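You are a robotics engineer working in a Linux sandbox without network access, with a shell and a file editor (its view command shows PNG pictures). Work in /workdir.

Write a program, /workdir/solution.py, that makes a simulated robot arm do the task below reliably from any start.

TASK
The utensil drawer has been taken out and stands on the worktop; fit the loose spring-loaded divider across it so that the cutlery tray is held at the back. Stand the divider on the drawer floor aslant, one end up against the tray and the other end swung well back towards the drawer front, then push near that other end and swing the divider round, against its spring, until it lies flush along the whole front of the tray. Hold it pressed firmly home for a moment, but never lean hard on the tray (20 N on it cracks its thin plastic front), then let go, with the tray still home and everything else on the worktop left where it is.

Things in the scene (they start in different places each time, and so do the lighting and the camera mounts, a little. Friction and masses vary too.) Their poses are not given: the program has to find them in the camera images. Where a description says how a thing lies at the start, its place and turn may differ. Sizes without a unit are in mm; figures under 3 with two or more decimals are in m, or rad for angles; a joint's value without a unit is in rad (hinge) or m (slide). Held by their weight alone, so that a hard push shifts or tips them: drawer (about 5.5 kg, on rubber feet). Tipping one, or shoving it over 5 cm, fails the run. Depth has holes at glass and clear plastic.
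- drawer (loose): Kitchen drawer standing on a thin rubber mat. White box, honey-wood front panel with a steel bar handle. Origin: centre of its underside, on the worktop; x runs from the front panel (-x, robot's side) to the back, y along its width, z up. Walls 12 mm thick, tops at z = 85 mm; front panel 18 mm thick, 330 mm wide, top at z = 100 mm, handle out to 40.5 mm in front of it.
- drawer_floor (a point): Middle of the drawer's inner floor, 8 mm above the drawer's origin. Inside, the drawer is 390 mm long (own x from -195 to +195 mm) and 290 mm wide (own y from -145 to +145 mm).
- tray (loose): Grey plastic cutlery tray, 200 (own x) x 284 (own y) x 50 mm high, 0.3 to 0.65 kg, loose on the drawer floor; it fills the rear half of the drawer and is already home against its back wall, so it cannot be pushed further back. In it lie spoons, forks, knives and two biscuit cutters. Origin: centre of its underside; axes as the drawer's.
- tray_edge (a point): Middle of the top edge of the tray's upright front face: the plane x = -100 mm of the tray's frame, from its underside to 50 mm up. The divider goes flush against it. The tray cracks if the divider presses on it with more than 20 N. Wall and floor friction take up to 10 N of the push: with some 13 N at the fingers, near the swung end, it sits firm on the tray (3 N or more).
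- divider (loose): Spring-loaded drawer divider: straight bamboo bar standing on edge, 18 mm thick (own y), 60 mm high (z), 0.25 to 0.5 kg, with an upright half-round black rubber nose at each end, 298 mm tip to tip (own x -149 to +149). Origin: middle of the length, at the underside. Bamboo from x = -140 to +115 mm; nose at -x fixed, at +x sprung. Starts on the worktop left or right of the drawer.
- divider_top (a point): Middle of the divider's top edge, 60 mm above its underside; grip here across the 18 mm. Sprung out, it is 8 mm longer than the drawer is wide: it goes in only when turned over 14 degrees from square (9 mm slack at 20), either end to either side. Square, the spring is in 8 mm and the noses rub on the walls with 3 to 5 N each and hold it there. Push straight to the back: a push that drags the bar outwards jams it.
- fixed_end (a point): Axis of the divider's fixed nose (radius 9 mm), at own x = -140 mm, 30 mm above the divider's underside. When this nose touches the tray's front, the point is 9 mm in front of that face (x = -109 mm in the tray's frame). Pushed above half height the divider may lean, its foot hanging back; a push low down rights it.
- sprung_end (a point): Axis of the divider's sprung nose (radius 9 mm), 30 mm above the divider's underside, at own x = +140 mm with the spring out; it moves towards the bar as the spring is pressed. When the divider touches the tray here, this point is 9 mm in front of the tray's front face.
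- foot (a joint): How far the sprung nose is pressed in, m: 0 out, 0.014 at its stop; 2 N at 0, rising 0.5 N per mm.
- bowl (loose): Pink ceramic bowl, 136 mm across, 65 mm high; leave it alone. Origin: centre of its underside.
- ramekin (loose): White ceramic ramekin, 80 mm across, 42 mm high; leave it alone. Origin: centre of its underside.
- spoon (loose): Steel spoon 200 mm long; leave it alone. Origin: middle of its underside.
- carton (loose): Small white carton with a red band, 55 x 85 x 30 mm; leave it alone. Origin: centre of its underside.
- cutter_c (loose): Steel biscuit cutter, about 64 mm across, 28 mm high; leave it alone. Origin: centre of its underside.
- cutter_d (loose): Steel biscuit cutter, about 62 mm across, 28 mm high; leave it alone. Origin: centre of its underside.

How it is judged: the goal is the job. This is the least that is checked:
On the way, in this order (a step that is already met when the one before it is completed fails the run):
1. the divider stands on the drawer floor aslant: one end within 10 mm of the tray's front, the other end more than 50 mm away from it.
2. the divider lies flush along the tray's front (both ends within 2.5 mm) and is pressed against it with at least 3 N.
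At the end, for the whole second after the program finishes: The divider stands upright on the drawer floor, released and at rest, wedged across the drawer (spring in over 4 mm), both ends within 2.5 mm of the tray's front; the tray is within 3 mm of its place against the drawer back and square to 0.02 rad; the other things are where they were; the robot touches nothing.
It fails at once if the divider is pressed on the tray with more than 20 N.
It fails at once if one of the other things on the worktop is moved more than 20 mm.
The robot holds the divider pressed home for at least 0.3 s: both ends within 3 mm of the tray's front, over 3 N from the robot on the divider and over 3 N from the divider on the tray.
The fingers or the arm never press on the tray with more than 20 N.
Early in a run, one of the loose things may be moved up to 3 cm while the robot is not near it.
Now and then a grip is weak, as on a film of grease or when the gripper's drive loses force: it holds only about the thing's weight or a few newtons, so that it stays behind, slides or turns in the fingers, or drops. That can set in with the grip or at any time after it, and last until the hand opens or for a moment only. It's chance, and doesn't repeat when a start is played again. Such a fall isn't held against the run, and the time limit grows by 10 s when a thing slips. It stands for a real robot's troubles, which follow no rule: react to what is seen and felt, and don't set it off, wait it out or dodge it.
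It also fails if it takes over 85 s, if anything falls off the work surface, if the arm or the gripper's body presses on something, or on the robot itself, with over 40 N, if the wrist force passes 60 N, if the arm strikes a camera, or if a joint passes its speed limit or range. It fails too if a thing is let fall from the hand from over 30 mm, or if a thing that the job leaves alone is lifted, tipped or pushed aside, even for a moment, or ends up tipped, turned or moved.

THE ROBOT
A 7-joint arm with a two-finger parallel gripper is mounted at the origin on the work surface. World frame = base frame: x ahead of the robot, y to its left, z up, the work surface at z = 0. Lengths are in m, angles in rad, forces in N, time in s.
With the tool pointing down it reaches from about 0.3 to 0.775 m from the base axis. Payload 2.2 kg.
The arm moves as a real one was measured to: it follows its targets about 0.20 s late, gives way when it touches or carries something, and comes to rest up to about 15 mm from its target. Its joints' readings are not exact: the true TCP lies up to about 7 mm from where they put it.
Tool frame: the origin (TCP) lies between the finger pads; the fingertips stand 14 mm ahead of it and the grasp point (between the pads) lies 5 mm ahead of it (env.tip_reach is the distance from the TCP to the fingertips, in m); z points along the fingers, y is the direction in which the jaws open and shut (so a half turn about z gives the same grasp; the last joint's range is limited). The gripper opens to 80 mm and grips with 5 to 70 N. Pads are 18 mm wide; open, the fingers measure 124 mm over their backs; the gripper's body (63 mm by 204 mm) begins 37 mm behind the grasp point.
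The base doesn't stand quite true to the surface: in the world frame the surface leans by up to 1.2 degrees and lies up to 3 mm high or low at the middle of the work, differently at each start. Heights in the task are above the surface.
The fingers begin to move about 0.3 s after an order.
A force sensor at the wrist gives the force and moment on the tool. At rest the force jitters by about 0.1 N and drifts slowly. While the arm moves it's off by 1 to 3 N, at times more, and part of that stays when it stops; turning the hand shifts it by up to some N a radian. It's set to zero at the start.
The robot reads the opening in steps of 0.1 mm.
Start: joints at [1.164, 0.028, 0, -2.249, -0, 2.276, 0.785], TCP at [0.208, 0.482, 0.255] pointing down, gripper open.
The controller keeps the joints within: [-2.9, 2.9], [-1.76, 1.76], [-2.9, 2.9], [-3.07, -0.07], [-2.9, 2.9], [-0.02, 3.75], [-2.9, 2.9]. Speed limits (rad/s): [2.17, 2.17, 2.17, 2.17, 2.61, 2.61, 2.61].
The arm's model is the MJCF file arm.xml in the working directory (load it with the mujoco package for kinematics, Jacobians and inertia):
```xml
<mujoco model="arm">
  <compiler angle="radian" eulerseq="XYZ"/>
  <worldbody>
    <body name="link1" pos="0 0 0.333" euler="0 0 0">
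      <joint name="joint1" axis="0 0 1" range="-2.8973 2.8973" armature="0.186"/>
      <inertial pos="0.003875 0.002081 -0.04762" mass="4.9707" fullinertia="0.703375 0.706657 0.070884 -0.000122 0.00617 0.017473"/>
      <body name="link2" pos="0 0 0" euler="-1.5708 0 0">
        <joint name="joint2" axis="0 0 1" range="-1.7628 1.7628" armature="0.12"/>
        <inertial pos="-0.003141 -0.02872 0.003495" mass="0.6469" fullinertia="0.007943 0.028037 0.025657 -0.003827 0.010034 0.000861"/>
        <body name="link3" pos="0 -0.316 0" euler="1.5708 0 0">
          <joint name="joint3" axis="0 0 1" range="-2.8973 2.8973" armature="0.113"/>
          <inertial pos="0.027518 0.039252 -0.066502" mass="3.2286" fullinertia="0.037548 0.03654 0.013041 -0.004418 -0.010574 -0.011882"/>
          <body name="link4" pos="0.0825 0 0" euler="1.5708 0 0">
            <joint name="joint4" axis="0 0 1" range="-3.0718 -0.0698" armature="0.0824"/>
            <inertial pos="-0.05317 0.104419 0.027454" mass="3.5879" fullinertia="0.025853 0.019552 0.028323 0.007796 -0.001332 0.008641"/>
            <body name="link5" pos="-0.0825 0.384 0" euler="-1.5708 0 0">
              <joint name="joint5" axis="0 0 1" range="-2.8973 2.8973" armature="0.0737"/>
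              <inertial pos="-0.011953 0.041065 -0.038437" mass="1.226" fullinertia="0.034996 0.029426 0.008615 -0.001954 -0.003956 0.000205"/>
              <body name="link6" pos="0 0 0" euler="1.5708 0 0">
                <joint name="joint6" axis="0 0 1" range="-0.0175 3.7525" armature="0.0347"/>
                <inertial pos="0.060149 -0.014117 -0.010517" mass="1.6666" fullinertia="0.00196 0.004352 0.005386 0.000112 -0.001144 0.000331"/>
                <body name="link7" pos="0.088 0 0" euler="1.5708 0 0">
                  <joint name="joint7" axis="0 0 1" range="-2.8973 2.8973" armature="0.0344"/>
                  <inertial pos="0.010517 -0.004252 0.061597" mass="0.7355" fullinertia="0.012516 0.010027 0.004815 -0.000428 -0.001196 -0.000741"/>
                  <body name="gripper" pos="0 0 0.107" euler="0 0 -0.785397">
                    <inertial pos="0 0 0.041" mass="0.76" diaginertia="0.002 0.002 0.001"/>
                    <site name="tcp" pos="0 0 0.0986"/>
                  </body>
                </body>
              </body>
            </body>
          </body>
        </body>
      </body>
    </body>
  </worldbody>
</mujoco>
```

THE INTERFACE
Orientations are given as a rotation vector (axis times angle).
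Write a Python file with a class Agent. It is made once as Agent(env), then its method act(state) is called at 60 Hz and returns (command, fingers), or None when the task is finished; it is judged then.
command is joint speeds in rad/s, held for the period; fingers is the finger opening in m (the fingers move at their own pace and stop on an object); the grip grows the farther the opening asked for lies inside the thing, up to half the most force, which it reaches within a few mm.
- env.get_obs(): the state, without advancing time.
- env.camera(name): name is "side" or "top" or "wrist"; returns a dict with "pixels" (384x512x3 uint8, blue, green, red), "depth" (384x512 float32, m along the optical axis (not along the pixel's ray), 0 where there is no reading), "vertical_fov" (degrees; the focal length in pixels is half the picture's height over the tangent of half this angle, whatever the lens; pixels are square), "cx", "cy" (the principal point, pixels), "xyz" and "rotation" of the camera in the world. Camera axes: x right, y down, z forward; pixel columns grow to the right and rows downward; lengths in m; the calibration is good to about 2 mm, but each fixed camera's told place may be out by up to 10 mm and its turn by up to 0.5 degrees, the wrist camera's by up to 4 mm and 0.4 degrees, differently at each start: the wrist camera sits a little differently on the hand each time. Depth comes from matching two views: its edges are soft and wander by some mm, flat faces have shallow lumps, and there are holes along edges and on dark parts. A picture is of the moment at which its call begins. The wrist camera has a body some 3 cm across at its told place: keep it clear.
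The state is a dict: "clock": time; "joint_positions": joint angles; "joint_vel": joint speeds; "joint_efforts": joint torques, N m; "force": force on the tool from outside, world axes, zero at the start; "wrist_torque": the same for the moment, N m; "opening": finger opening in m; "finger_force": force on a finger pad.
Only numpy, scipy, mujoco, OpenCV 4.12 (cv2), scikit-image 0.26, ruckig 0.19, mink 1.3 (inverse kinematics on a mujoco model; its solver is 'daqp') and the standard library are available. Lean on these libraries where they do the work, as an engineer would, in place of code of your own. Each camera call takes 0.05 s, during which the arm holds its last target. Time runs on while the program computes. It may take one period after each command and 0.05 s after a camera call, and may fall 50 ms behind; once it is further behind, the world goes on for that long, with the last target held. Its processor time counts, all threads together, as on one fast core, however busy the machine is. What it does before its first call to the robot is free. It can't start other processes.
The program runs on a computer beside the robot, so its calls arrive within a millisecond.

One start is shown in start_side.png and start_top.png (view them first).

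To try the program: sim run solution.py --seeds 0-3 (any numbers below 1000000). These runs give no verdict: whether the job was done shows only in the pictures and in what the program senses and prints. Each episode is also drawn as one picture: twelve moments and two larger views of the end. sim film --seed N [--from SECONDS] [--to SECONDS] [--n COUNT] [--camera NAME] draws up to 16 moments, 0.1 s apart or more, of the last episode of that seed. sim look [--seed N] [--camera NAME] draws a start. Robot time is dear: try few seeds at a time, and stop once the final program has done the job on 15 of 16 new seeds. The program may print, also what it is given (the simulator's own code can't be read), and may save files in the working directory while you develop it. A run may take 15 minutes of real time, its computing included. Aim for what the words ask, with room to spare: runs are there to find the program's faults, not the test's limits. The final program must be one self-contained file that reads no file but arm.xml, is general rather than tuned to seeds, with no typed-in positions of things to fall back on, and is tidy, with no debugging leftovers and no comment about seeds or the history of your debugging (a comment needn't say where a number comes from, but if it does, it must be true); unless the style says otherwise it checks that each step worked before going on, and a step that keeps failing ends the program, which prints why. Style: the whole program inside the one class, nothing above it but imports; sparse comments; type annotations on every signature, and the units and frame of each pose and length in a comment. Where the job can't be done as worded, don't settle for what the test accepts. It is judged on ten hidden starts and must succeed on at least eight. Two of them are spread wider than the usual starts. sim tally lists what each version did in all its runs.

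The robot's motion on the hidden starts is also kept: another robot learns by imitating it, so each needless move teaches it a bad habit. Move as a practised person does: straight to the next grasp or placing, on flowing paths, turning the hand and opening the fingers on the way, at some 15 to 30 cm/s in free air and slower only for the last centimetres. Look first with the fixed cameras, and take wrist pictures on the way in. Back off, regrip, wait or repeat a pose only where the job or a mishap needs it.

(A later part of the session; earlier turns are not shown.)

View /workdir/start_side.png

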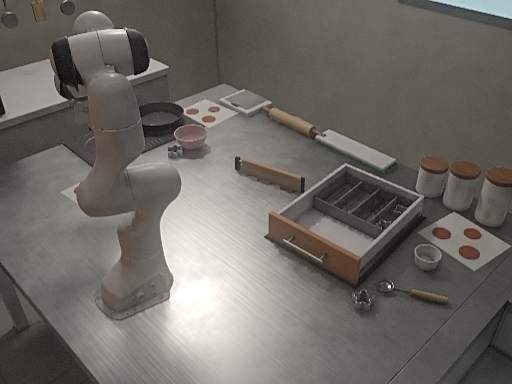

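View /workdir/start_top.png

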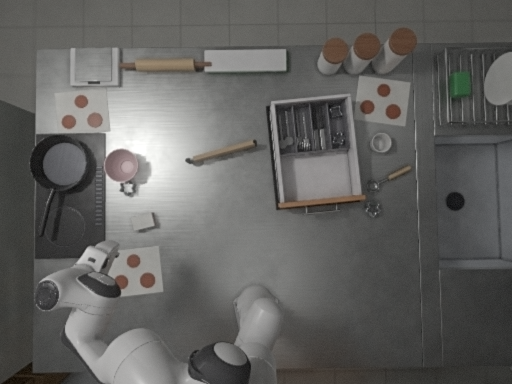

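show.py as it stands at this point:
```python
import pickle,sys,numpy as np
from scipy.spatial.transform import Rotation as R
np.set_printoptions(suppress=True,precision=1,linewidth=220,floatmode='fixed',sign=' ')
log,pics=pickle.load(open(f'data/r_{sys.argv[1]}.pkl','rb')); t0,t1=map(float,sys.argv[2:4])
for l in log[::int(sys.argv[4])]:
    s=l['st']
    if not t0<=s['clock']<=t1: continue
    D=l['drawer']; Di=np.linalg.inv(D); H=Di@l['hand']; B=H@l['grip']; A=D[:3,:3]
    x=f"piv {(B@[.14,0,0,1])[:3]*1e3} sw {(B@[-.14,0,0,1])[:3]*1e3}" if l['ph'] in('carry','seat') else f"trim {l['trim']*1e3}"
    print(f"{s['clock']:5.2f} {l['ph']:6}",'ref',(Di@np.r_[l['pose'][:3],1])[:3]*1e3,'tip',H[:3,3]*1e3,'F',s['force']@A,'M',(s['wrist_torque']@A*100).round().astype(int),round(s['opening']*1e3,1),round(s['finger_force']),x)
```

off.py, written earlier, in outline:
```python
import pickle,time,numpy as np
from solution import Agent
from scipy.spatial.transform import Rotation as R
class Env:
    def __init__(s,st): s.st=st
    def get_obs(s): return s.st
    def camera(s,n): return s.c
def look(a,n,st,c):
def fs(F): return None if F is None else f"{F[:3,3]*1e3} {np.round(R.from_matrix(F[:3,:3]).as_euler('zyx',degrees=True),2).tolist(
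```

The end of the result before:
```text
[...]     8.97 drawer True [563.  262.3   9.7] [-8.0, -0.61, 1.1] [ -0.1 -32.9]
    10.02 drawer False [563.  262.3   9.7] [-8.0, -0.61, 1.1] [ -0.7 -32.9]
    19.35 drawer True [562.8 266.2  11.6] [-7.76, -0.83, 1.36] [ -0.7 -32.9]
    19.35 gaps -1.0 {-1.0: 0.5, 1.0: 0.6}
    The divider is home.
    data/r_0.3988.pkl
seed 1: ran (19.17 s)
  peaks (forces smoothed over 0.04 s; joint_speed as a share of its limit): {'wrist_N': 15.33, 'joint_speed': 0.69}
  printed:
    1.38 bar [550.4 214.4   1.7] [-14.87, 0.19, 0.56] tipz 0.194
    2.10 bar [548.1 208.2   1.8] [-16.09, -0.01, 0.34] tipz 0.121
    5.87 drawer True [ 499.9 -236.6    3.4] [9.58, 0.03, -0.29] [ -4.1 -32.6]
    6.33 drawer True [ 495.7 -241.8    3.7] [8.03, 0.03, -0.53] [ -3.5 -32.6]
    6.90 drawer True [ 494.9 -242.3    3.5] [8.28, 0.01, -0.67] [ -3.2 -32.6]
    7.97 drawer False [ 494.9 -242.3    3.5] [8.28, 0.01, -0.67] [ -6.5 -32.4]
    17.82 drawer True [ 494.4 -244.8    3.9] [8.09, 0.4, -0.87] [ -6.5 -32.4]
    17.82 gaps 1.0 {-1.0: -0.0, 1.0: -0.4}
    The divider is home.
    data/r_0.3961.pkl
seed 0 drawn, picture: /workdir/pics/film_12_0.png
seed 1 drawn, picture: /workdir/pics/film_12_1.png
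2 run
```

```bash
cd /workdir; python show.py 0.3961 2.8 18 10;echo; python show.py 0.3988 9.5 18.5 12
cat > pics.py <<'E'
import pickle,sys,cv2,numpy as np
ims=[]
for n in sys.argv[1:]:
    n,*k=n.split(':'); log,pics=pickle.load(open(f'data/r_{n}.pkl','rb'))
    for i in (map(int,k[0].split(',')) if k else range(len(pics))):
        im=pics[i][2]['pixels'].copy(); cv2.putText(im,f"{n} {i} {pics[i][1]['clock']:.1f}",(5,20),0,.6,(0,255,0),2); ims.append(im)
ims+=[ims[0]*0]*(-len(ims)%4); cv2.imwrite('a.png',np.vstack([np.hstack(ims[i:i+4]) for i in range(0,len(ims),4)]))
E
python pics.py 0.3988:3,-5,-4,-2,-1 0.3961:-5,-2,-1
```

View /workdir/a.png

View /workdir/pics/film_12_1.png

```text
 2.87 pick   ref [ 119.2  417.6   38.0] tip [ 111.8  424.6   55.7] F [ 0.5  0.9 -0.8] M [  0 -13   1] 44.0 0 trim [  3.4   1.5   5.8   4.3 -13.3   5.5]
 3.03 pick   ref [ 119.2  417.5   34.0] tip [ 118.8  417.8   46.1] F [ 0.1 -0.1  0.0] M [-2 -7  0] 44.0 0 trim [ 3.1  0.2  4.0  4.6 -9.7  4.6]
 3.25 pick   ref [ 119.8  417.5   34.0] tip [ 119.3  415.7   35.7] F [ 0.0  0.5 -0.7] M [-2 -4  1] 44.0 0 trim [ 2.5  1.9  0.7  4.6 -7.4  8.2]
 3.42 pick   ref [ 119.8  417.5   34.0] tip [ 117.9  417.9   31.5] F [-0.8  0.6  0.2] M [ 1  1  0] 33.2 0 trim [ 3.7  2.2  2.1  4.6 -9.7  9.9]
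 3.58 carry  ref [ 119.8  417.5   34.0] tip [ 120.1  418.3   33.0] F [ 0.5  0.5 -3.7] M [  0 -20  -2] 17.9 35 piv [ 248.5  361.0    8.6] sw [ -7.8 473.8   3.4]
 3.75 carry  ref [ 119.7  417.5   39.3] tip [ 120.1  418.3   33.0] F [-0.1  0.2 -3.9] M [-3 -4  0] 17.9 35 piv [ 248.5  361.0    8.6] sw [ -7.8 473.7   3.3]
 3.92 carry  ref [ 119.3  417.7   64.6] tip [ 120.8  418.5   36.3] F [-1.1  0.7 -6.0] M [-1 -8 -1] 17.9 35 piv [ 249.3  361.3   12.2] sw [ -7.0 473.8   6.3]
 4.08 carry  ref [ 118.5  418.1  105.6] tip [ 120.7  418.0   59.2] F [-0.7  0.1 -5.2] M [ 0 -4  1] 17.9 35 piv [ 249.6  361.6   35.2] sw [ -7.5 472.3  29.1]
 4.25 carry  ref [ 117.8  418.3  140.8] tip [ 120.3  417.1  101.3] F [-0.4 -1.2 -3.8] M [-2 -8  0] 17.9 35 piv [ 249.0  360.5   77.2] sw [ -7.9 471.6  71.4]
 4.47 carry  ref [ 114.4  411.8  154.9] tip [ 117.6  416.7  140.9] F [-0.0  1.0 -2.4] M [ 8 -9  0] 17.9 35 piv [ 246.2  359.8  116.5] sw [-10.5 471.6 111.3]
 4.63 carry  ref [ 103.4  389.0  155.5] tip [ 113.9  410.9  147.5] F [ 1.1  1.5 -4.1] M [ 15 -12   2] 17.9 35 piv [ 241.9  352.8  122.8] sw [-13.7 467.1 118.2]
 4.80 carry  ref [  85.3  351.3  154.8] tip [ 106.0  389.9  154.1] F [ 0.0  1.1 -3.3] M [ 12 -14   0] 17.9 35 piv [ 231.3  326.4  129.0] sw [-19.1 451.7 125.2]
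 4.97 carry  ref [  65.2  309.2  154.2] tip [  89.6  354.7  160.2] F [-0.8 -1.2 -2.4] M [ -2 -12   1] 17.9 35 piv [ 211.2  284.1  135.7] sw [-31.5 423.6 130.7]
 5.13 carry  ref [  45.0  267.2  153.5] tip [  67.0  317.0  155.0] F [-0.1  0.4 -3.5] M [-1 -2  1] 17.9 35 piv [ 183.4  238.4  129.7] sw [-49.5 393.8 126.3]
 5.30 carry  ref [  24.8  225.1  152.8] tip [  48.1  276.4  150.0] F [-1.2 -0.2 -4.1] M [ 0 -7  0] 17.9 35 piv [ 158.0  189.2  124.0] sw [-62.3 362.1 121.9]
 5.47 carry  ref [   4.6  183.0  152.1] tip [  30.8  231.7  153.3] F [-0.5  0.2 -3.7] M [ -6 -14   0] 17.9 35 piv [ 134.3  136.9  127.5] sw [-73.1 325.1 125.0]
 5.63 carry  ref [-15.6 141.0 151.4] tip [   8.3  189.1  154.7] F [ 0.4  1.3 -3.3] M [-9 -8  0] 17.9 35 piv [ 104.9   87.3  128.8] sw [-88.8 289.4 126.4]
 5.80 carry  ref [-35.8  98.9 150.7] tip [-13.8 150.6 150.8] F [-0.6  0.9 -4.4] M [ 0 -4 -1] 17.9 35 piv [  75.2   42.3  124.3] sw [-103.8  257.6  123.2]
 6.02 carry  ref [-63.8  73.5 142.7] tip [-43.5 113.1 142.4] F [-2.0 -1.2 -3.8] M [-37   8   0] 17.9 35 piv [ 31.2  -4.8 112.7] sw [-120.3  230.7  118.0]
 6.18 carry  ref [-78.2  33.2 144.6] tip [-59.9  79.0 143.0] F [-0.5  1.5 -3.5] M [ 2 -9 -2] 17.9 35 piv [  7.7 -43.1 113.6] sw [-129.5  200.9  118.3]
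 6.40 carry  ref [-78.3   8.4 147.6] tip [-73.0  32.3 145.3] F [-0.9  0.6 -3.2] M [-21   0  -1] 17.9 35 piv [ -8.8 -91.8 116.4] sw [-139.1  156.1  120.1]
 6.57 carry  ref [-80.8   1.0 146.7] tip [-76.3  13.5 146.3] F [-0.7  0.9 -3.8] M [-7 -9  0] 17.9 35 piv [ -13.8 -111.7  118.2] sw [-140.5  138.0  120.2]
 6.73 carry  ref [-83.2   0.1 137.5] tip [-80.6   3.9 146.7] F [-1.2 -0.5 -2.9] M [-6 -4  0] 17.9 35 piv [ -19.8 -122.3  119.1] sw [-143.0  129.2  120.2]
 6.90 carry  ref [-82.3   0.5 120.4] tip [-83.3  -0.2 140.0] F [-1.0  0.1 -3.4] M [-9 -1 -1] 17.9 35 piv [ -24.7 -127.4  112.6] sw [-143.4  126.2  113.4]
 7.12 carry  ref [-83.0   0.1  99.8] tip [-81.8   1.8 119.1] F [-1.0  2.1 -2.9] M [ -1 -10  -1] 17.9 35 piv [ -23.4 -125.5   91.4] sw [-141.8  128.3   92.7]
 7.28 carry  ref [-82.9  -0.0  79.1] tip [-82.5   0.1 102.4] F [-0.6 -0.6 -4.1] M [-3 -8 -1] 17.9 35 piv [ -23.7 -127.0   75.2] sw [-142.9  126.3   75.5]
 7.45 carry  ref [-78.4   0.0  59.2] tip [-83.9  -1.5  83.6] F [-0.8  0.3 -2.6] M [-6  1 -1] 17.9 35 piv [ -26.0 -129.0   56.7] sw [-143.4  125.1   56.4]
 7.62 carry  ref [-69.7   0.1  44.8] tip [-79.0   0.2  63.5] F [-1.7  0.4 -4.8] M [-2 -3 -1] 17.9 35 piv [ -23.7 -128.5   36.4] sw [-135.9  128.0   36.4]
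 7.78 carry  ref [-63.5   0.1  38.7] tip [-70.7   1.1  47.5] F [-0.9 -0.1 -3.7] M [  0 -10  -1] 17.9 35 piv [ -20.5 -129.7   20.6] sw [-122.4  131.1   20.5]
 7.95 carry  ref [-62.5   0.1  38.0] tip [-65.5  -0.7  40.9] F [ 0.0  0.5 -3.8] M [-5 -9 -1] 17.9 35 piv [ -20.1 -133.3   14.1] sw [-112.4  131.0   13.7]
 8.17 seat   ref [-60.9   0.1  37.9] tip [-63.1   0.1  40.1] F [-0.5  0.7 -3.6] M [ 0 -6 -1] 17.9 35 piv [ -19.2 -132.9   13.3] sw [-108.6  132.4   12.8]
 8.33 seat   ref [-54.4   0.1  37.4] tip [-60.8  -0.0  38.8] F [-2.3  2.1 -2.6] M [27 17 -6] 17.9 35 piv [ -18.0 -133.5   12.1] sw [-105.2  132.6   11.5]
 8.50 seat   ref [-49.6   0.1  37.1] tip [-55.2   0.9  36.4] F [-2.7  2.3 -1.1] M [ 34  37 -17] 17.9 35 piv [ -16.1 -133.6    9.4] sw [-96.0 134.8   9.5]
 8.67 seat   ref [-49.3   0.1  36.9] tip [-51.9   0.9  36.6] F [-2.7  3.1 -3.6] M [ 41  24 -18] 17.9 35 piv [ -15.8 -134.4    9.3] sw [-89.8 135.7   9.8]
 8.83 seat   ref [-49.3   0.1  35.0] tip [-51.3   0.9  36.5] F [-2.6  2.9 -3.2] M [ 42  26 -17] 17.9 35 piv [ -15.8 -134.6    9.3] sw [-88.5 135.8   9.7]
 9.00 seat   ref [-49.3   0.1  31.9] tip [-51.0   0.7  36.4] F [-3.9  3.0  0.2] M [ 51  55 -23] 17.9 35 piv [ -15.5 -134.8    9.1] sw [-88.2 135.5   9.5]
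 9.17 seat   ref [-49.3   0.1  31.9] tip [-50.5   0.3  36.3] F [-4.7  2.8  1.2] M [ 51  73 -32] 17.9 35 piv [ -15.0 -135.2    9.2] sw [-87.7 135.2   9.4]
 9.33 seat   ref [-49.3   0.1  31.9] tip [-50.2   0.1  36.5] F [-1.0  0.9  0.1] M [ 5 -3 -2] 20.1 0 piv [ -14.6 -135.5    9.5] sw [-87.3 134.9   9.5]
 9.50 push   ref [-49.3   0.0  37.0] tip [-47.5  -2.0  38.3] F [-0.2  0.3  0.0] M [ -4 -10   0] 35.2 0 trim [  6.8  -3.8   3.3  -9.7 -15.5   3.5]
 9.67 push   ref [-49.3  -0.2  59.3] tip [-47.3  -2.1  39.0] F [-0.4  0.4 -0.8] M [ 1 -3  0] 43.7 0 trim [  5.0  -2.4  -0.4  -7.4 -10.5   3.7]
 9.83 push   ref [-49.4  -0.4  80.3] tip [-47.2  -1.2  51.8] F [-0.3  0.3 -0.4] M [ 0 -4  0] 44.0 0 trim [ 3.1 -1.2  1.3 -3.5 -4.8  1.1]
10.00 push   ref [-50.8   1.8  84.1] tip [-47.1  -1.2  75.5] F [ 0.5  0.9  0.7] M [ 1 -9 -2] 44.0 0 trim [ 1.3 -1.0  3.4 -2.2 -4.6 -2.2]
10.17 push   ref [-56.5  10.7  84.2] tip [-50.7  -0.1  85.3] F [-0.4  0.5  1.7] M [-7 -7 -2] 40.6 0 trim [-0.0  0.2  1.5 -0.7 -2.8  1.0]
10.33 push   ref [-66.3  26.2  84.4] tip [-58.3   9.7  82.5] F [ 0.1 -0.6 -0.3] M [-7  0 -3] 25.0 0 trim [ 1.4  1.2  1.2 -1.6 -3.3  5.8]
10.50 push   ref [-77.5  44.0  84.5] tip [-63.8  24.0  82.9] F [ 0.5  0.0 -0.7] M [-11   2  -2] 8.3 0 trim [ 2.2  1.1  2.8 -1.9 -3.8  7.5]
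10.67 push   ref [-88.7  61.7  84.7] tip [-72.6  38.6  86.0] F [-1.1  0.3  0.3] M [-21   6  -1] 0.4 0 trim [ 0.4  1.3  2.5 -0.1 -0.8  7.9]
10.83 push   ref [-98.4  77.1  84.9] tip [-85.9  55.5  85.4] F [-2.1  2.0  0.6] M [-29  18   0] 0.4 0 trim [-0.3  2.2  1.4  1.1  1.2  8.4]
11.00 push   ref [-103.9   85.8   85.0] tip [-96.4  73.3  84.0] F [-1.4 -0.8  0.2] M [-34  24   2] 0.4 0 trim [ 0.4  2.3  1.5  1.1  0.6  8.7]
11.17 push   ref [-105.3   88.0   79.9] tip [-101.4   84.9   84.5] F [-0.6  0.3  0.0] M [-37  23   3] 0.4 0 trim [ 0.1  1.2  2.0  1.3 -0.2  5.5]
11.33 push   ref [-105.3   88.0   61.6] tip [-104.9   87.4   80.3] F [-0.7  1.0  0.8] M [-42  26   2] 0.4 0 trim [-0.4  0.5  1.8  1.1 -1.1  3.8]
11.50 push   ref [-105.3   88.0   39.9] tip [-106.1   88.3   63.7] F [-1.0 -0.2 -0.2] M [-45  28   2] 0.4 0 trim [ 0.4  0.3  1.8 -3.5 -3.1  3.7]
11.67 push   ref [-105.3   88.0   29.7] tip [-104.6   88.9   43.0] F [-1.3 -0.6 -1.0] M [-46  27   0] 0.4 0 trim [ 0.7 -0.2  2.8 -5.0 -4.8  3.0]
11.83 push   ref [-105.3   88.0   29.0] tip [-104.7   89.2   32.9] F [-0.7  0.1 -0.2] M [-45  28   1] 0.4 0 trim [ 0.3 -1.4  3.3 -3.9 -5.7  1.6]
12.00 push   ref [-104.1   88.0   29.0] tip [-105.4   88.4   31.8] F [-0.4 -0.6 -0.2] M [-46  27   0] 0.4 0 trim [ 0.3 -1.5  2.0 -3.2 -4.3  1.5]
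12.17 push   ref [-99.6  88.0  29.0] tip [-104.8   88.3   30.3] F [-0.8  0.3 -0.3] M [-45  30   2] 0.4 0 trim [ 0.3 -1.5  0.4 -3.3 -2.9  2.1]
12.33 push   ref [-93.0  88.0  29.0] tip [-99.9  87.7  28.2] F [-0.3 -0.5 -0.3] M [-45  27   1] 0.4 0 trim [ 0.3 -1.5  0.3 -3.8 -2.0  0.8]
12.50 push   ref [-86.3  88.0  29.0] tip [-94.1  87.1  27.8] F [-2.5  0.7  0.6] M [-39  60  16] 0.4 1 trim [ 0.3 -1.5  1.3 -2.4 -2.8 -1.4]
12.67 push   ref [-79.7  88.0  29.0] tip [-90.0  87.1  27.9] F [-2.5  0.4 -0.3] M [-46  67  16] 0.4 1 trim [ 0.3 -1.5  2.3  0.1 -5.1 -2.6]
12.83 push   ref [-73.0  87.7  29.0] tip [-85.0  87.0  27.9] F [-2.5  0.5 -1.4] M [-47  71  18] 0.4 1 trim [ 0.3 -1.5  3.2  0.8 -7.2 -3.1]
13.00 push   ref [-66.3  87.7  29.0] tip [-79.0  87.0  27.9] F [-2.9 -0.4 -1.5] M [-55  78  18] 0.4 1 trim [ 0.3 -1.5  4.1  0.7 -8.9 -3.8]
13.17 push   ref [-59.7  87.4  29.0] tip [-72.8  87.0  28.0] F [-3.0  0.8 -1.7] M [-57  82  19] 0.4 1 trim [  0.3  -1.5   4.9   1.5 -10.6  -4.2]
13.33 push   ref [-53.0  87.3  29.0] tip [-66.5  87.0  28.2] F [-2.5  0.6 -2.5] M [-56  84  20] 0.4 1 trim [  0.3  -1.5   5.6   1.6 -12.0  -4.6]
13.50 push   ref [-46.3  87.0  29.0] tip [-60.1  87.0  28.5] F [-3.3  0.5 -2.6] M [-60  86  20] 0.4 1 trim [  0.3  -1.5   6.2   1.3 -12.9  -4.9]
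13.67 push   ref [-39.7  86.7  29.0] tip [-53.5  87.0  28.7] F [-2.4  0.5 -2.6] M [-55  85  20] 0.4 1 trim [  0.3  -1.5   6.5   1.4 -13.5  -5.1]
13.83 push   ref [-33.0  86.4  29.0] tip [-46.7  87.0  28.9] F [-2.3  0.3 -3.1] M [-53  84  22] 0.4 1 trim [  0.3  -1.5   6.6   0.9 -13.8  -5.4]
14.00 push   ref [-26.3  86.3  29.0] tip [-39.8  87.1  29.1] F [-2.8  0.4 -2.3] M [-51  79  20] 0.4 1 trim [  0.3  -1.5   6.6   0.5 -13.8  -5.7]
14.17 push   ref [-20.6  86.1  29.0] tip [-35.7  87.2  28.7] F [-7.6  1.1  1.8] M [-12 157  60] 0.4 4 trim [  0.3  -1.5   6.7   0.2 -14.4  -6.3]
14.33 push   ref [-16.4  86.1  29.0] tip [-35.6  87.2  28.8] F [-9.0  1.1  0.1] M [-22 189  70] 0.4 4 trim [  0.3  -1.5   6.9  -1.8 -18.7  -7.8]
14.50 push   ref [-13.8  86.1  29.0] tip [-35.5  87.2  28.8] F [-10.7   1.5   0.3] M [-19 219  84] 0.4 5 trim [  0.3  -1.5   7.0  -4.2 -23.4  -9.2]
14.67 push   ref [-11.7  86.1  29.0] tip [-35.5  87.2  28.8] F [-11.4   1.2   0.4] M [-22 236  89] 0.4 5 trim [  0.3  -1.5   7.2  -6.6 -27.9 -10.6]
14.83 push   ref [-10.0  86.1  29.0] tip [-35.4  87.2  28.8] F [-12.0   1.3   0.3] M [-22 246  93] 0.4 6 trim [  0.3  -1.5   7.3  -8.9 -32.4 -12.0]
15.00 push   ref [-8.6 86.2 29.0] tip [-35.4  87.1  28.8] F [-12.2   1.3   0.2] M [-19 253  96] 0.4 6 trim [  0.3  -1.5   7.4 -11.3 -36.8 -13.5]
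15.17 push   ref [-7.6 86.2 29.0] tip [-35.4  87.1  28.9] F [-13.2   1.6   0.2] M [-15 265 103] 0.4 6 trim [  0.3  -1.5   7.5 -13.7 -41.2 -14.9]
15.33 push   ref [-8.0 86.4 29.0] tip [-35.3  87.1  28.9] F [-14.9   2.3   0.5] M [   3  299  120] 0.4 7 trim [  0.3  -1.5   7.6 -15.6 -45.3 -16.4]
15.50 push   ref [-8.9 86.7 29.0] tip [-35.4  87.2  28.7] F [-14.1   1.8   3.5] M [  19  272  111] 0.4 7 trim [  0.3  -1.5   7.8 -16.5 -48.2 -15.1]
15.67 push   ref [-8.1 86.8 29.0] tip [-35.4  87.2  28.7] F [-13.1   1.2   2.3] M [ -2 255  98] 0.4 6 trim [  0.3  -1.5   8.0 -14.2 -45.7 -10.4]
15.83 push   ref [-7.7 86.8 29.0] tip [-35.4  87.1  28.7] F [-14.2   1.5   2.1] M [   0  279  109] 0.4 7 trim [  0.3  -1.5   8.2 -11.1 -42.0  -6.5]
16.00 push   ref [-10.4  86.9  29.0] tip [-35.3  87.1  28.8] F [-14.2   1.5   1.9] M [   2  279  109] 0.4 7 trim [  0.3  -1.5   8.3  -8.0 -38.2  -2.5]
16.17 push   ref [-29.0  87.1  28.8] tip [-35.8  87.1  28.9] F [-5.5  1.3 -2.4] M [-43 136  43] 0.4 2 trim [  0.3  -1.5   8.4  -4.7 -34.2   0.5]
16.33 inspect ref [-41.1  87.2  28.8] tip [-37.0  86.5  31.6] F [-0.3  0.2  0.2] M [-43  26   1] 0.4 0 trim [  0.3  -1.5   7.5  -1.8 -26.1   1.5]
16.50 inspect ref [-41.4  87.1  34.7] tip [-39.2  86.3  33.7] F [-0.5  0.1 -0.4] M [-43  28   0] 0.4 0 trim [  0.3  -1.5   3.8   1.3 -11.7   3.1]
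16.67 inspect ref [-41.4  86.8  57.6] tip [-41.7  85.7  34.9] F [-0.7 -0.3 -1.1] M [-47  31   3] 0.4 0 trim [ 0.4 -1.3  1.7  3.7 -2.4  1.9]
16.83 inspect ref [-45.3  83.8  97.3] tip [-40.7  84.4  53.6] F [ 0.4  0.5 -2.8] M [-49  26  -2] 0.4 0 trim [ 0.5  0.6  2.8  6.3 -4.4 -0.1]
17.00 inspect ref [-60.8  73.2 142.8] tip [-43.0  83.5  93.6] F [ 0.4  0.4  0.4] M [-37  20  -2] 0.4 0 trim [-0.9  1.2  2.5  6.9 -2.0  0.9]
17.17 inspect ref [-84.1  57.4 184.6] tip [-58.7  73.7 139.1] F [ 1.0  1.3 -0.0] M [-30  22   0] 0.4 0 trim [-1.4  1.3 -0.4  6.3  2.2  2.0]
17.33 inspect ref [-102.8   44.8  211.1] tip [-81.4  59.9 177.2] F [-1.5 -1.4 -1.4] M [-22  30   0] 0.4 0 trim [-0.1  1.9 -2.2  6.0  4.1  5.1]
17.50 inspect ref [-109.7   40.2  219.6] tip [-98.0  50.2 202.9] F [-0.4  0.5  0.2] M [-9 31  2] 0.4 0 trim [ 0.8  0.7 -1.0  3.1  1.2  4.5]
17.67 inspect ref [-110.0   40.0  220.0] tip [-106.3   42.9  215.4] F [-0.9 -0.1  0.5] M [-5 30  1] 0.4 0 trim [ 0.0 -1.5  0.7 -0.1 -3.5  1.3]

 9.55 carry  ref [-77.0  -0.1  58.0] tip [-81.4  -0.7  81.4] F [ 0.2 -0.0 -4.3] M [-2  2 -1] 17.9 35 piv [-20.6 125.6  53.4] sw [-138.8 -128.2   54.2]
 9.75 carry  ref [-66.6  -0.3  42.6] tip [-76.8   0.7  58.7] F [-0.3 -0.4 -4.2] M [-2  2 -1] 17.9 35 piv [-20.8 129.3  30.9] sw [-129.3 -128.8   31.4]
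 9.95 carry  ref [-62.6  -0.3  38.6] tip [-67.7   0.1  44.0] F [-0.3  0.3 -4.7] M [-2 -2  1] 17.9 35 piv [-18.2 131.4  16.4] sw [-113.7 -131.8   16.5]
10.20 seat   ref [-61.3  -0.3  38.5] tip [-61.9  -0.5  40.5] F [-0.5 -1.5 -3.6] M [-32   5  -3] 17.9 35 piv [-15.2 131.9  13.1] sw [-105.0 -133.3   12.8]
10.40 seat   ref [-53.8  -0.3  37.9] tip [-60.5  -0.9  39.1] F [-1.3 -1.6 -2.5] M [-33  10  -4] 17.9 35 piv [-15.0 131.8  11.6] sw [-102.5 -134.1   11.5]
10.60 seat   ref [-49.4  -0.3  37.6] tip [-53.8  -1.4  37.8] F [-1.2 -2.5 -1.8] M [-31  29  16] 17.9 35 piv [-13.6 133.0  10.0] sw [ -90.6 -136.2   10.5]
10.80 seat   ref [-49.3  -0.3  37.5] tip [-51.4  -0.5  38.0] F [-1.9 -3.2 -2.3] M [-52  26   9] 17.9 35 piv [-13.3 134.5  10.2] sw [ -86.0 -135.9   10.8]
11.00 seat   ref [-49.3  -0.3  37.5] tip [-51.2  -0.8  38.0] F [-1.2 -1.5 -1.7] M [-32  20  -2] 18.2 0 piv [-13.2 134.3  10.2] sw [ -85.7 -136.2   10.8]
11.20 push   ref [-49.3  -0.2  41.9] tip [-48.1   1.6  40.6] F [-0.3  0.4 -0.2] M [-3 -3 -1] 35.2 0 trim [  3.7   4.3   5.7   5.0 -10.1   4.5]
11.40 push   ref [-49.1   0.3  65.8] tip [-47.5   2.1  45.4] F [ 0.0 -0.2 -1.2] M [-5  0  0] 43.8 0 trim [ 1.9  2.4  3.5  1.8 -3.6  3.6]
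11.60 push   ref [-49.2   0.2  82.1] tip [-47.9   0.8  66.5] F [-0.5 -0.1  0.3] M [-4  1  0] 44.0 0 trim [ 0.4  1.2  3.2  0.2 -0.5  4.0]
11.80 push   ref [-53.2  -6.1  82.9] tip [-49.3   0.4  81.1] F [ 0.3  0.1  0.8] M [-2 -3  2] 44.0 0 trim [-0.4  1.0  2.2 -0.2 -0.1  4.0]
12.00 push   ref [-63.7 -22.6  83.3] tip [-56.1  -5.7  81.1] F [ 0.5 -0.3 -1.0] M [ 6  3  2] 28.2 0 trim [ 0.6 -0.6  2.8  0.7 -1.1 -1.7]
12.20 push   ref [-77.2 -43.8  83.9] tip [-63.6 -23.4  84.0] F [ 0.8 -0.8  1.2] M [ 11   5   1] 8.4 0 trim [ 1.1 -1.9  3.4  1.5 -0.9 -4.6]
12.40 push   ref [-90.7 -65.0  84.4] tip [-76.7 -45.1  85.0] F [-1.0  0.3 -1.0] M [ 19  12   0] 0.4 0 trim [ 0.2 -1.1  1.9  1.7 -0.1 -4.3]
12.60 push   ref [-101.1  -81.4   84.8] tip [-90.9 -63.2  83.7] F [ 0.1  1.6  0.5] M [36 24 -1] 0.4 0 trim [ 0.5 -1.3  1.9  2.1 -0.3 -4.4]
12.80 push   ref [-105.1  -87.6   83.4] tip [-99.4 -81.7  84.5] F [-0.3 -0.3 -0.1] M [34 23 -4] 0.4 0 trim [-0.1 -1.6  2.4  0.7  1.1 -3.3]
13.00 push   ref [-105.3  -88.0   66.1] tip [-105.0  -87.8   82.0] F [ 0.4 -1.0  0.7] M [39 27 -2] 0.4 0 trim [-0.6  0.1  2.3  0.7  0.2 -0.8]
13.20 push   ref [-105.3  -88.0   39.9] tip [-106.7  -88.1   63.9] F [ 0.0 -0.0  0.9] M [43 28 -2] 0.4 0 trim [ 1.0  0.4  2.3  4.9 -2.8 -0.2]
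13.40 push   ref [-105.3  -88.0   29.2] tip [-104.2  -89.3   40.2] F [ 0.9 -0.3 -0.8] M [ 43  26   0] 0.4 0 trim [ 1.1  1.0  3.1  5.9 -4.3  0.6]
13.60 push   ref [-105.2  -88.0   29.0] tip [-105.2  -88.7   31.9] F [ 0.3 -0.2 -0.5] M [ 45  27   0] 0.4 0 trim [ 0.6  2.3  3.0  5.0 -4.3  1.6]
13.80 push   ref [-101.8  -88.0   29.0] tip [-105.8  -88.3   30.9] F [ 0.2 -0.9  0.4] M [39 27 -3] 0.4 0 trim [ 0.6  2.3  1.1  4.6 -3.4  1.4]
14.00 push   ref [-94.3 -88.0  29.0] tip [-101.4  -87.5   28.6] F [ 0.0  0.2  0.5] M [43 29 -2] 0.4 0 trim [ 0.6  2.3  0.5  4.6 -2.7  2.2]
14.20 push   ref [-86.3 -88.0  29.0] tip [-94.7 -87.1  27.8] F [-1.2 -0.3  0.1] M [ 38  59 -14] 0.4 1 trim [ 0.6  2.3  1.5  2.7 -2.5  4.4]
14.40 push   ref [-78.3 -88.0  29.0] tip [-89.0 -87.2  28.0] F [-1.1 -1.1 -1.0] M [ 40  64 -16] 0.4 1 trim [ 0.6  2.3  2.5  1.8 -5.2  5.9]
14.60 push   ref [-70.3 -88.0  29.0] tip [-82.1 -87.3  28.1] F [-1.6 -0.2 -1.4] M [ 47  70 -17] 0.4 1 trim [ 0.6  2.3  3.5  1.6 -6.9  6.7]
14.80 push   ref [-62.3 -88.0  29.0] tip [-74.6 -87.5  28.1] F [-1.7 -0.6 -1.5] M [ 50  75 -17] 0.4 1 trim [ 0.6  2.3  4.4  1.1 -8.7  7.3]
15.00 push   ref [-54.3 -87.9  29.0] tip [-67.2 -87.7  28.2] F [-2.2 -0.9 -2.2] M [ 50  80 -19] 0.4 1 trim [  0.6   2.3   5.3   1.1 -10.0   7.8]
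15.20 push   ref [-46.3 -87.7  29.0] tip [-59.4 -87.9  28.6] F [-1.8 -0.9 -2.2] M [ 50  81 -19] 0.4 1 trim [  0.6   2.3   5.9   1.2 -11.2   8.3]
15.40 push   ref [-38.3 -87.7  29.0] tip [-51.3 -88.1  29.0] F [-1.7 -0.9 -1.7] M [ 47  79 -19] 0.4 1 trim [  0.6   2.3   6.2   1.5 -11.7   8.6]
15.60 push   ref [-30.3 -87.7  29.0] tip [-42.9 -88.3  29.2] F [-1.0 -1.3 -1.6] M [ 45  74 -18] 0.4 1 trim [  0.6   2.3   6.1   1.7 -11.5   8.8]
15.80 push   ref [-23.2 -87.7  29.0] tip [-37.7 -88.5  29.0] F [-6.4 -1.2  0.5] M [ 13 156 -59] 0.4 3 trim [  0.6   2.3   6.0   2.4 -12.3   9.6]
16.00 push   ref [-18.2 -87.8  29.0] tip [-37.6 -88.5  29.1] F [-8.7 -1.4  1.0] M [ 12 199 -77] 0.4 5 trim [  0.6   2.3   6.1   5.5 -18.9  12.2]
16.20 push   ref [-15.1 -88.0  29.0] tip [-37.5 -88.5  29.1] F [-10.3  -1.4   1.1] M [ 11 227 -88] 0.4 5 trim [  0.6   2.3   6.1   8.8 -25.8  14.9]
16.40 push   ref [-12.8 -88.1  29.0] tip [-37.5 -88.6  29.1] F [-11.2  -1.4   1.0] M [ 13 243 -92] 0.4 6 trim [  0.6   2.3   6.2  12.1 -32.6  17.7]
16.60 push   ref [-11.1 -88.3  29.0] tip [-37.4 -88.5  29.1] F [-11.9  -1.6   1.3] M [   8  260 -100] 0.4 6 trim [  0.6   2.3   6.3  15.4 -39.3  20.4]
16.80 push   ref [-11.3 -88.6  29.0] tip [-37.3 -88.4  29.1] F [-13.9  -2.6   2.0] M [ -22  297 -121] 0.4 7 trim [  0.6   2.3   6.3  18.2 -45.7  23.2]
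17.00 push   ref [-12.1 -89.3  29.0] tip [-37.5 -88.6  29.0] F [-12.3  -1.9   3.6] M [ -15  257 -101] 0.4 6 trim [  0.6   2.3   6.5  18.1 -49.3  22.2]
17.20 push   ref [-10.6 -89.4  29.0] tip [-37.4 -88.6  29.0] F [-13.0  -1.7   3.2] M [  -8  277 -106] 0.4 7 trim [  0.6   2.3   6.7  12.6 -45.1  13.7]
17.40 push   ref [-11.3 -89.5  29.0] tip [-37.4 -88.7  29.1] F [-13.9  -0.9   2.7] M [  12  291 -106] 0.4 7 trim [  0.6   2.3   6.7   6.9 -40.4   5.3]
17.60 push   ref [-23.1 -89.2  29.0] tip [-37.5 -88.5  29.1] F [-9.6 -1.8  1.0] M [  2 216 -82] 0.4 5 trim [  0.6   2.3   6.8   1.1 -35.0  -0.7]
17.80 push   ref [-42.5 -88.7  29.1] tip [-38.7 -88.1  30.1] F [ 0.7 -0.2  0.1] M [42 29 -1] 0.4 0 trim [  0.6   2.3   6.6  -3.6 -24.9  -0.2]
18.00 inspect ref [-43.3 -88.6  33.8] tip [-41.2 -87.4  32.3] F [ 0.6  0.1 -0.3] M [ 42  27   0] 0.4 0 trim [ 0.6  2.3  3.8 -4.8 -8.3 -2.7]
18.20 inspect ref [-43.1 -88.0  61.1] tip [-44.1 -87.2  35.5] F [-0.1 -1.3 -2.1] M [45 33 -4] 0.4 0 trim [ 0.8  2.1  2.8 -4.4  0.8 -0.9]
18.40 inspect ref [-48.6 -83.1 111.0] tip [-40.8 -86.0  65.8] F [ 1.1  0.4 -0.5] M [ 43  21   3] 0.4 0 trim [-0.1  0.0  3.0 -6.3 -1.4  1.8]
```

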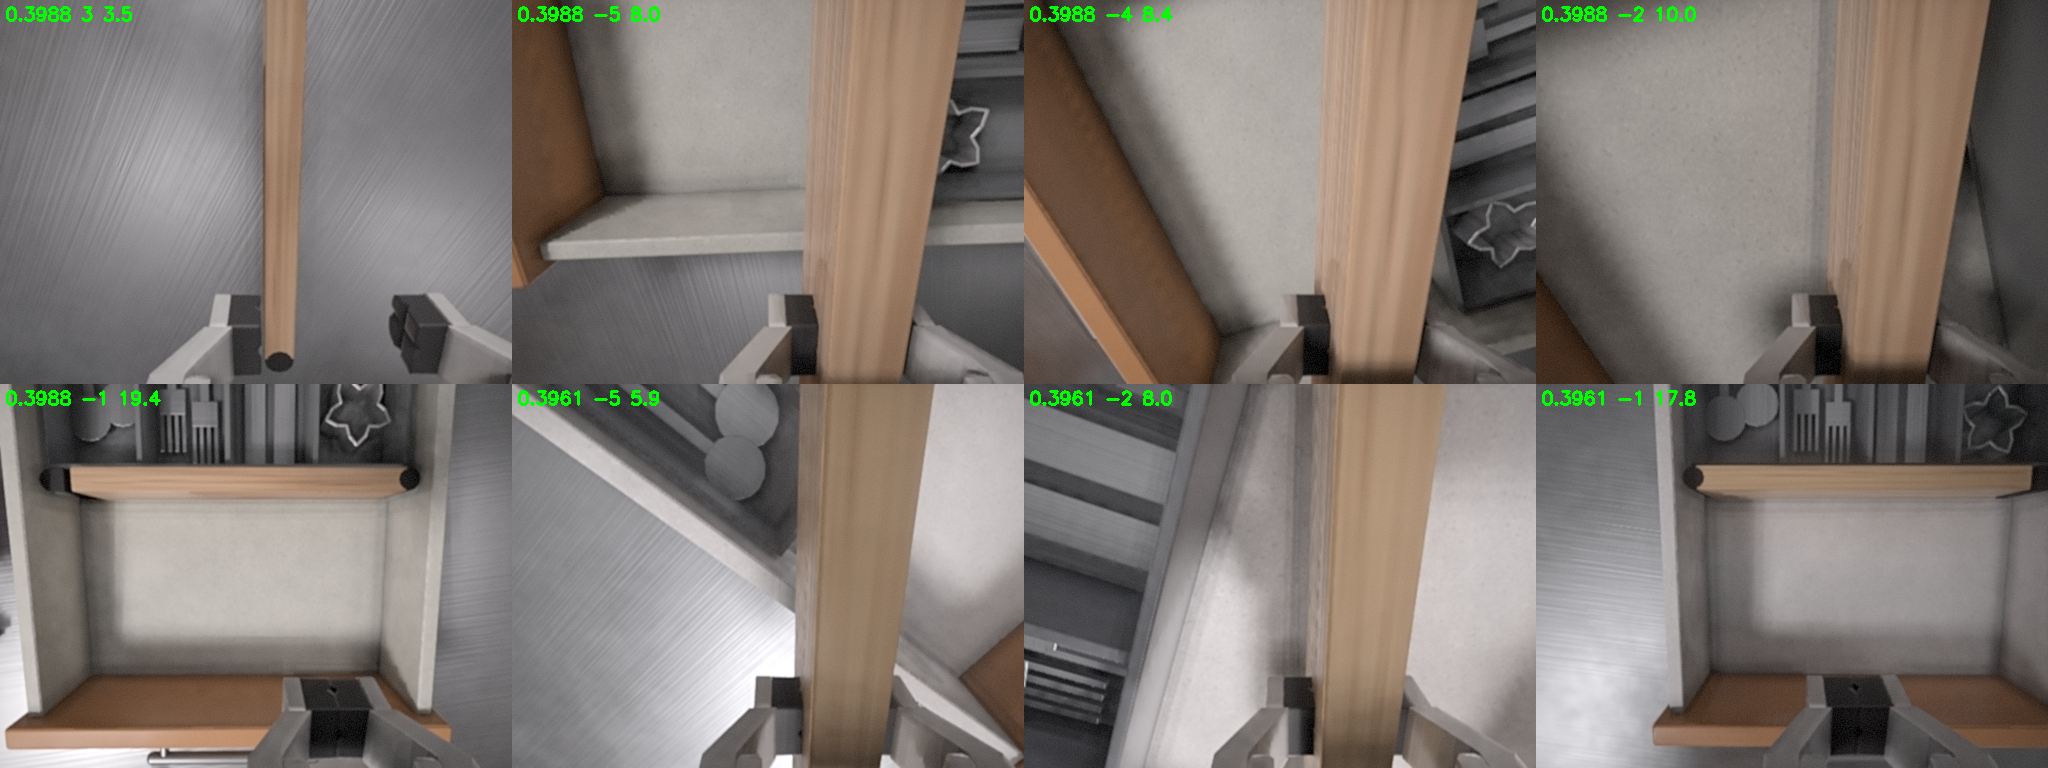

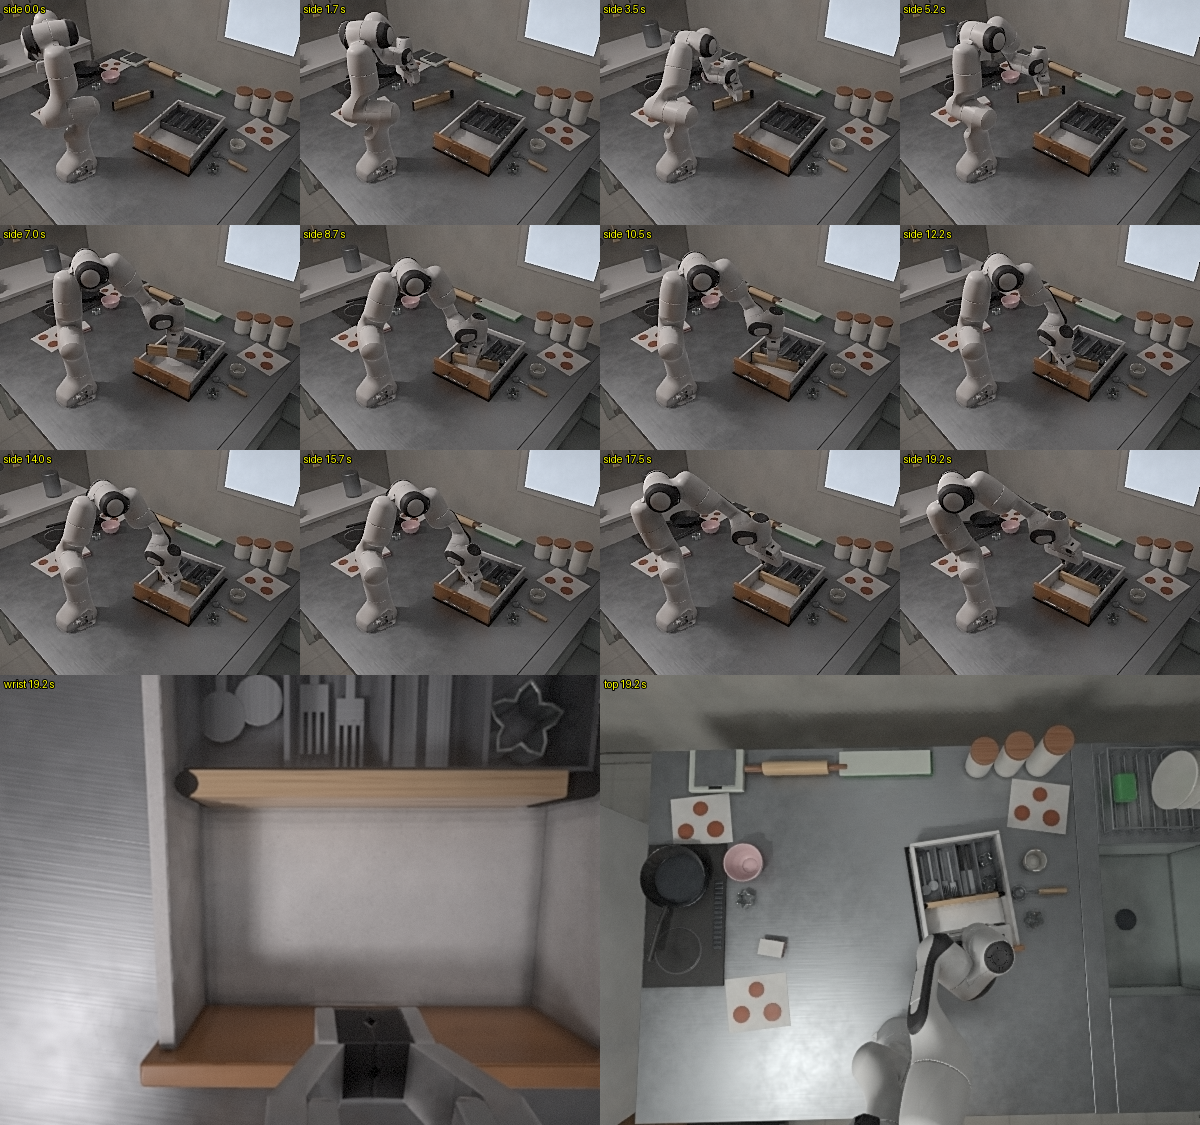

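```bash
cd /workdir; cat > bias.py <<'E'
from off import *
import sys
for n in sys.argv[1:]:
    log,pics=pickle.load(open(f'data/r_{n}.pkl','rb')); a=Agent(Env(log[0]['st'])); b=a.survey(look(a,*pics[0][:3])); a.calibrate_mount(look(a,*pics[1][:3])); print(n,a.mount_error*1e3)
    D=[l for l in log if l['ph']=='seat'][-1]['drawer']
    for p in pics[2:]:
        if p[0]=='top': continue
        v=look(a,*p[:3]); print(round(p[1]['clock'],2),p[4],'cam',a.local(v.hand,v.frame[:3,3])*1e3,end=' ')
        P,N=a.surface(v,3); P=a.local(D,P); N=N@D[:3,:3]
        for i,(ax,sg,lo,hi) in enumerate(a.FACES):
            e=np.eye(3)[ax]*.01; k=(N[:,ax]*sg>.85)&np.all((P>lo-e)&(P<hi+e),1)
            if k.sum()>30: print(f"| {'xyz'[ax]}{lo[ax]*1e3:.0f}: {np.median(P[k,ax]-lo[ax])*1e3:.1f} ({k.sum()})",end=' ')
        if p[1]['finger_force']>20:
            H=a.local(v.hand,v.points.reshape(-1,3)); H=H[(abs(H[:,2]+.0327)<.0015)&(abs(H[:,1])<.012)]
            print('edges',*[np.percentile(H[abs(H[:,0]-x)<.006,1],[2,98])*1e3 for x in(.025,.07)],end='')
        print()
    D=log[-1]['drawer']; a.drawer=D; bar=a.fit_crest(v,D@a.planar(-.09,0,.008,np.pi/2),(.11,.095)); s=np.arange(-.18,.18,.0005); c,h,vis=a.sample(v,bar,s,np.linspace(-.002,.002,5),.06); c=c.mean(1)/a.white; w=c[:,2]-c[:,0]; k=s[w>.5*np.median(w)]; print('wood',(k[[0,-1]]+a.local(D,bar[:3,3])[1])*1e3,np.ptp(k))
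E
python bias.py 0.3988 0.3961
```

```text
0.3988 [-2.   1.6 -1.5]
2.82 pick cam [ 71.3 -22.5 -90.9] | y-157: -5.2 (73) 
3.53 pick cam [ 71.3 -22.5 -90.9] 
4.42 pick cam [ 71.3 -22.5 -90.9] 
6.73 carry cam [ 71.3 -22.5 -90.9] edges [-8.6  7.8] [-8.8  7.8]
7.95 carry cam [ 71.3 -22.5 -90.9] | z8: 0.3 (3274) | y-145: -1.8 (612) | x-195: -0.2 (1219) edges [-8.6  7.9] [-8.7  7.8]
8.42 carry cam [ 71.3 -22.5 -90.9] | z8: 0.1 (4727) | y-145: -0.1 (51) | x-195: 0.2 (2145) edges [-8.5  7.9] [-8.8  7.8]
8.97 carry cam [ 71.3 -22.5 -90.9] | z8: 0.0 (4346) | y145: -0.0 (347) | x-5: -0.3 (196) | x-195: 0.1 (2120) edges [-8.5  7.9] [-8.7  7.8]
10.02 carry cam [ 71.3 -22.5 -90.9] | z8: -0.6 (8590) | x-5: -1.3 (1559) | x-195: -0.6 (153) edges [-8.5  8. ] [-8.7  7.8]
19.35 inspect cam [ 71.3 -22.5 -90.9] | z8: 1.5 (3938) | y145: 2.7 (660) | y-145: 3.5 (493) | x-195: -1.1 (716) 
wood [-128.1  118.4] 0.24650000000000022
0.3961 [-1.8 -2.2 -0.4]
1.38 pick cam [ 71.2 -18.7 -92. ] 
2.1 pick cam [ 71.2 -18.6 -92. ] 
4.4 carry cam [ 71.2 -18.7 -92. ] edges [-9.   7.5] [-9.4  7.2]
5.87 carry cam [ 71.2 -18.6 -91.9] | z8: 0.3 (2242) | y145: 1.2 (149) | x-195: 3.0 (198) edges [-9.   7.4] [-9.3  7.2]
6.33 carry cam [ 71.2 -18.6 -92. ] | z8: 0.2 (3002) | y145: 0.5 (403) | x-5: 1.4 (104) | x-195: 1.0 (991) edges [-9.1  7.5] [-9.3  7.3]
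6.9 carry cam [ 71.2 -18.7 -92. ] | z8: -0.0 (3299) | y145: 0.4 (412) | y-145: -0.4 (110) | x-5: 0.2 (264) | x-195: -0.1 (1175) edges [-9.1  7.5] [-9.4  7.2]
7.97 carry cam [ 71.2 -18.7 -92. ] | z8: -0.1 (5286) | x-5: -0.9 (677) edges [-9.1  7.4] [-9.3  7.2]
17.82 inspect cam [ 71.2 -18.7 -92. ] | z8: 1.1 (3923) | y145: -1.5 (365) | y-145: -2.3 (563) | x-195: -0.4 (660) 
wood [-118.8  129.7] 0.24850000000000022
```

```bash
cd /workdir; cat > prof.py <<'E'
from off import *
import sys
np.set_printoptions(precision=0,linewidth=250)
for n,i in(('0.3988',2),('0.3988',4),('0.3961',2),('0.3961',3)):
    log,pics=pickle.load(open(f'data/r_{n}.pkl','rb')); a=Agent(Env(log[0]['st'])); b=a.survey(look(a,*pics[0][:3])); a.calibrate_mount(look(a,*pics[1][:3]))
    b=min((b,b@a.planar(0,0,0,np.pi)),key=a.turning_cost); v=look(a,*pics[i][:3]); b=a.measure_bar(v,b)
    s=-np.arange(.122,.158,.001); c,h,vis=a.sample(v,b,s,np.linspace(-.002,.002,5),.06); c=c.mean(1)/a.white
    for r in(-s*1e3,c.mean(1),c[:,2]-c[:,0],h.mean(1)*1e3): print(' '.join(f'{x:3.0f}' for x in r))
    print()
for n in('0.3988','0.3961'):
  log,pics=pickle.load(open(f'data/r_{n}.pkl','rb')); a=Agent(Env(log[0]['st'])); b=a.survey(look(a,*pics[0][:3])); a.calibrate_mount(look(a,*pics[1][:3])); v=look(a,*pics[-1][:3])
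  for w in(-1,1):
    s=w*np.arange(.112,.148,.001); c,h,vis=a.sample(v,log[-1]['drawer']@a.planar(-.014,0,.008,np.pi/2),s,np.linspace(-.002,.002,5),.06); c=c.mean(1)/a.white
    for r in(abs(s)*1e3,c.mean(1),c[:,2]-c[:,0],h.mean(1)*1e3): print(' '.join(f'{x:3.0f}' for x in r))
    print()
E
python prof.py
```

```text
122 123 124 125 126 127 128 129 130 131 132 133 134 135 136 137 138 139 140 141 142 143 144 145 146 147 148 149 150 151 152 153 154 155 156 157
  0   0   0   0   0   0   0   0   0   0   0   0   0   0   0   0   0   0   0   0   0   0   0   0   0   0   0   0   0   0   0   0   0   0   0   0
  0   0   0   0   0   0   0   0   0   0   0   0   0   0   0   0   0   0   0   0   0   0   0   0   0   0   0   0   0   0   0   0   0   0   0   0
 60  60  60  60  60  60  60  60  60  60  60  60  60  60  60  60  60  60  60  60  60  60  60  60  60  60  60  60  60  60  60  60  60  60  60  60

122 123 124 125 126 127 128 129 130 131 132 133 134 135 136 137 138 139 140 141 142 143 144 145 146 147 148 149 150 151 152 153 154 155 156 157
137 137 136 137 137 138 139 137 113  65  41  41  43  45  45  46  44  45  45  46  44  44  44  55  80  93  95  93  95  95  96  96  97  98 100 100
 57  57  57  57  57  56  54  48  38  26  15   8   4   3   2   2   2   2   2   2   2   1   2   2   2   1   1   1   1   1   1   1   1   1   1   1
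 60  59  60  60  60  59  60  60  60  60  60  60  60  60  60  60  60  60  59  60  60  59  59  60  40   2  -0  -0  -1  -0   0  -1   0   0  -0  -0

122 123 124 125 126 127 128 129 130 131 132 133 134 135 136 137 138 139 140 141 142 143 144 145 146 147 148 149 150 151 152 153 154 155 156 157
128 127 127 127 127 128 129 129 106  62  47  51  52  51  51  51  53  52  54  53  53  51  53  51  73 108 119 118 120 119 121 121 120 120 119 120
 51  51  51  51  51  51  50  45  36  24  15   9   6   5   5   5   5   5   5   5   5   4   4   3   2   2   1   1   1   1   1   1   0   0   0   1
 60  60  61  61  60  60  60  60  61  60  60  60  60  60  60  60  60  60  60  61  61  60  60  60  57  43   8   0   0  -0  -0  -0   0  -1   0  -0

122 123 124 125 126 127 128 129 130 131 132 133 134 135 136 137 138 139 140 141 142 143 144 145 146 147 148 149 150 151 152 153 154 155 156 157
143 141 141 142 143 143 144 141 112  60  42  46  46  45  47  45  46  45  45  43  44  39  39  98 168 190 192 192 191 191 188 187 189 189 186 184
 51  51  51  51  52  51  50  44  34  21  10   5   3   3   2   2   2   3   3   3   2   2   2   2   2   2   2   2   2   2   2   2   2   3   2   2
 60  61  60  60  60  60  60  60  60  60  60  60  60  60  60  60  60  60  60  60  60  60  59  51  33   8   0   0   0   1   0  12   0   0   0   0

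112 113 114 115 116 117 118 119 120 121 122 123 124 125 126 127 128 129 130 131 132 133 134 135 136 137 138 139 140 141 142 143 144 145 146 147
115 114 113 114 114 112 113 113 112 111 111 110 110 112 114 111  82  39  27  28  30  30  27  26  24  21  22  21  18  15  13  29  54  69  78  86
 50  50  50  50  50  49  49  49  49  49  49  49  49  47  45  40  31  20  10   4   2   2   1   2   1   2   2   2   2   2   2   4   6   7   9  10
 60  59  60  60  60  60  60  60  60  60  60  60  60  60  60  60  59  60  60  60  61  59  60  60  59  60  60  60  60  60  59  59  59  61  63  64

112 113 114 115 116 117 118 119 120 121 122 123 124 125 126 127 128 129 130 131 132 133 134 135 136 137 138 139 140 141 142 143 144 145 146 147
156 155 156 156 159 156 112  26   5   9  12  32  53  60  58  57  54  55  52  50  50  41  28  25  20  17  17  12  17  35  59  69  73  76  80  85
 60  60  60  59  56  49  38  24   8   5   4   3   3   3   3   3   3   3   2   3   2   2   2   2   1   2   1   2   3   4   6   7   7   8   9  10
 60  60  60  60  59  59  51  48  50  52  53  55  55  56  56  56  56  56  56  56  56  56  55  56  56  56  58  56  56  56  56  57  59  61  62  64

112 113 114 115 116 117 118 119 120 121 122 123 124 125 126 127 128 129 130 131 132 133 134 135 136 137 138 139 140 141 142 143 144 145 146 147
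 92  92  91  92  92  95  87  50  21  15  19  20  24  26  29  27  27  26  25  17   0   0   0   0   0   0   0   0   0   0   0   0   0   0   0   0
 41  41  41  40  40  37  31  22  13   8   5   4   4   4   4   4   4   4   3   3   0   0   0   0   0   0   0   0   0   0   0   0   0   0   0   0
 60  61  60  60  60  60  59  55  51  52  53  55  56  56  56  57  56  56  56  57  60  60  60  60  60  60  60  60  60  60  60  60  60  60  60  60

112 113 114 115 116 117 118 119 120 121 122 123 124 125 126 127 128 129 130 131 132 133 134 135 136 137 138 139 140 141 142 143 144 145 146 147
136 136 137 135 136 136 136 137 136 136 136 137 137 136 138 138 133  96  51  41  44  43  41  39  38  34  36  36  32  34  32  32  38  54  68  76
 54  54  55  54  54  54  54  54  54  55  54  54  55  54  53  51  45  34  22  13   9   6   6   5   5   5   5   4   5   4   4   4   5   6   7   8
 60  60  60  60  60  60  60  60  60  60  60  60  60  60  60  60  60  60  60  60  60  60  61  61  60  60  61  61  60  59  61  60  59  62  64  66
```

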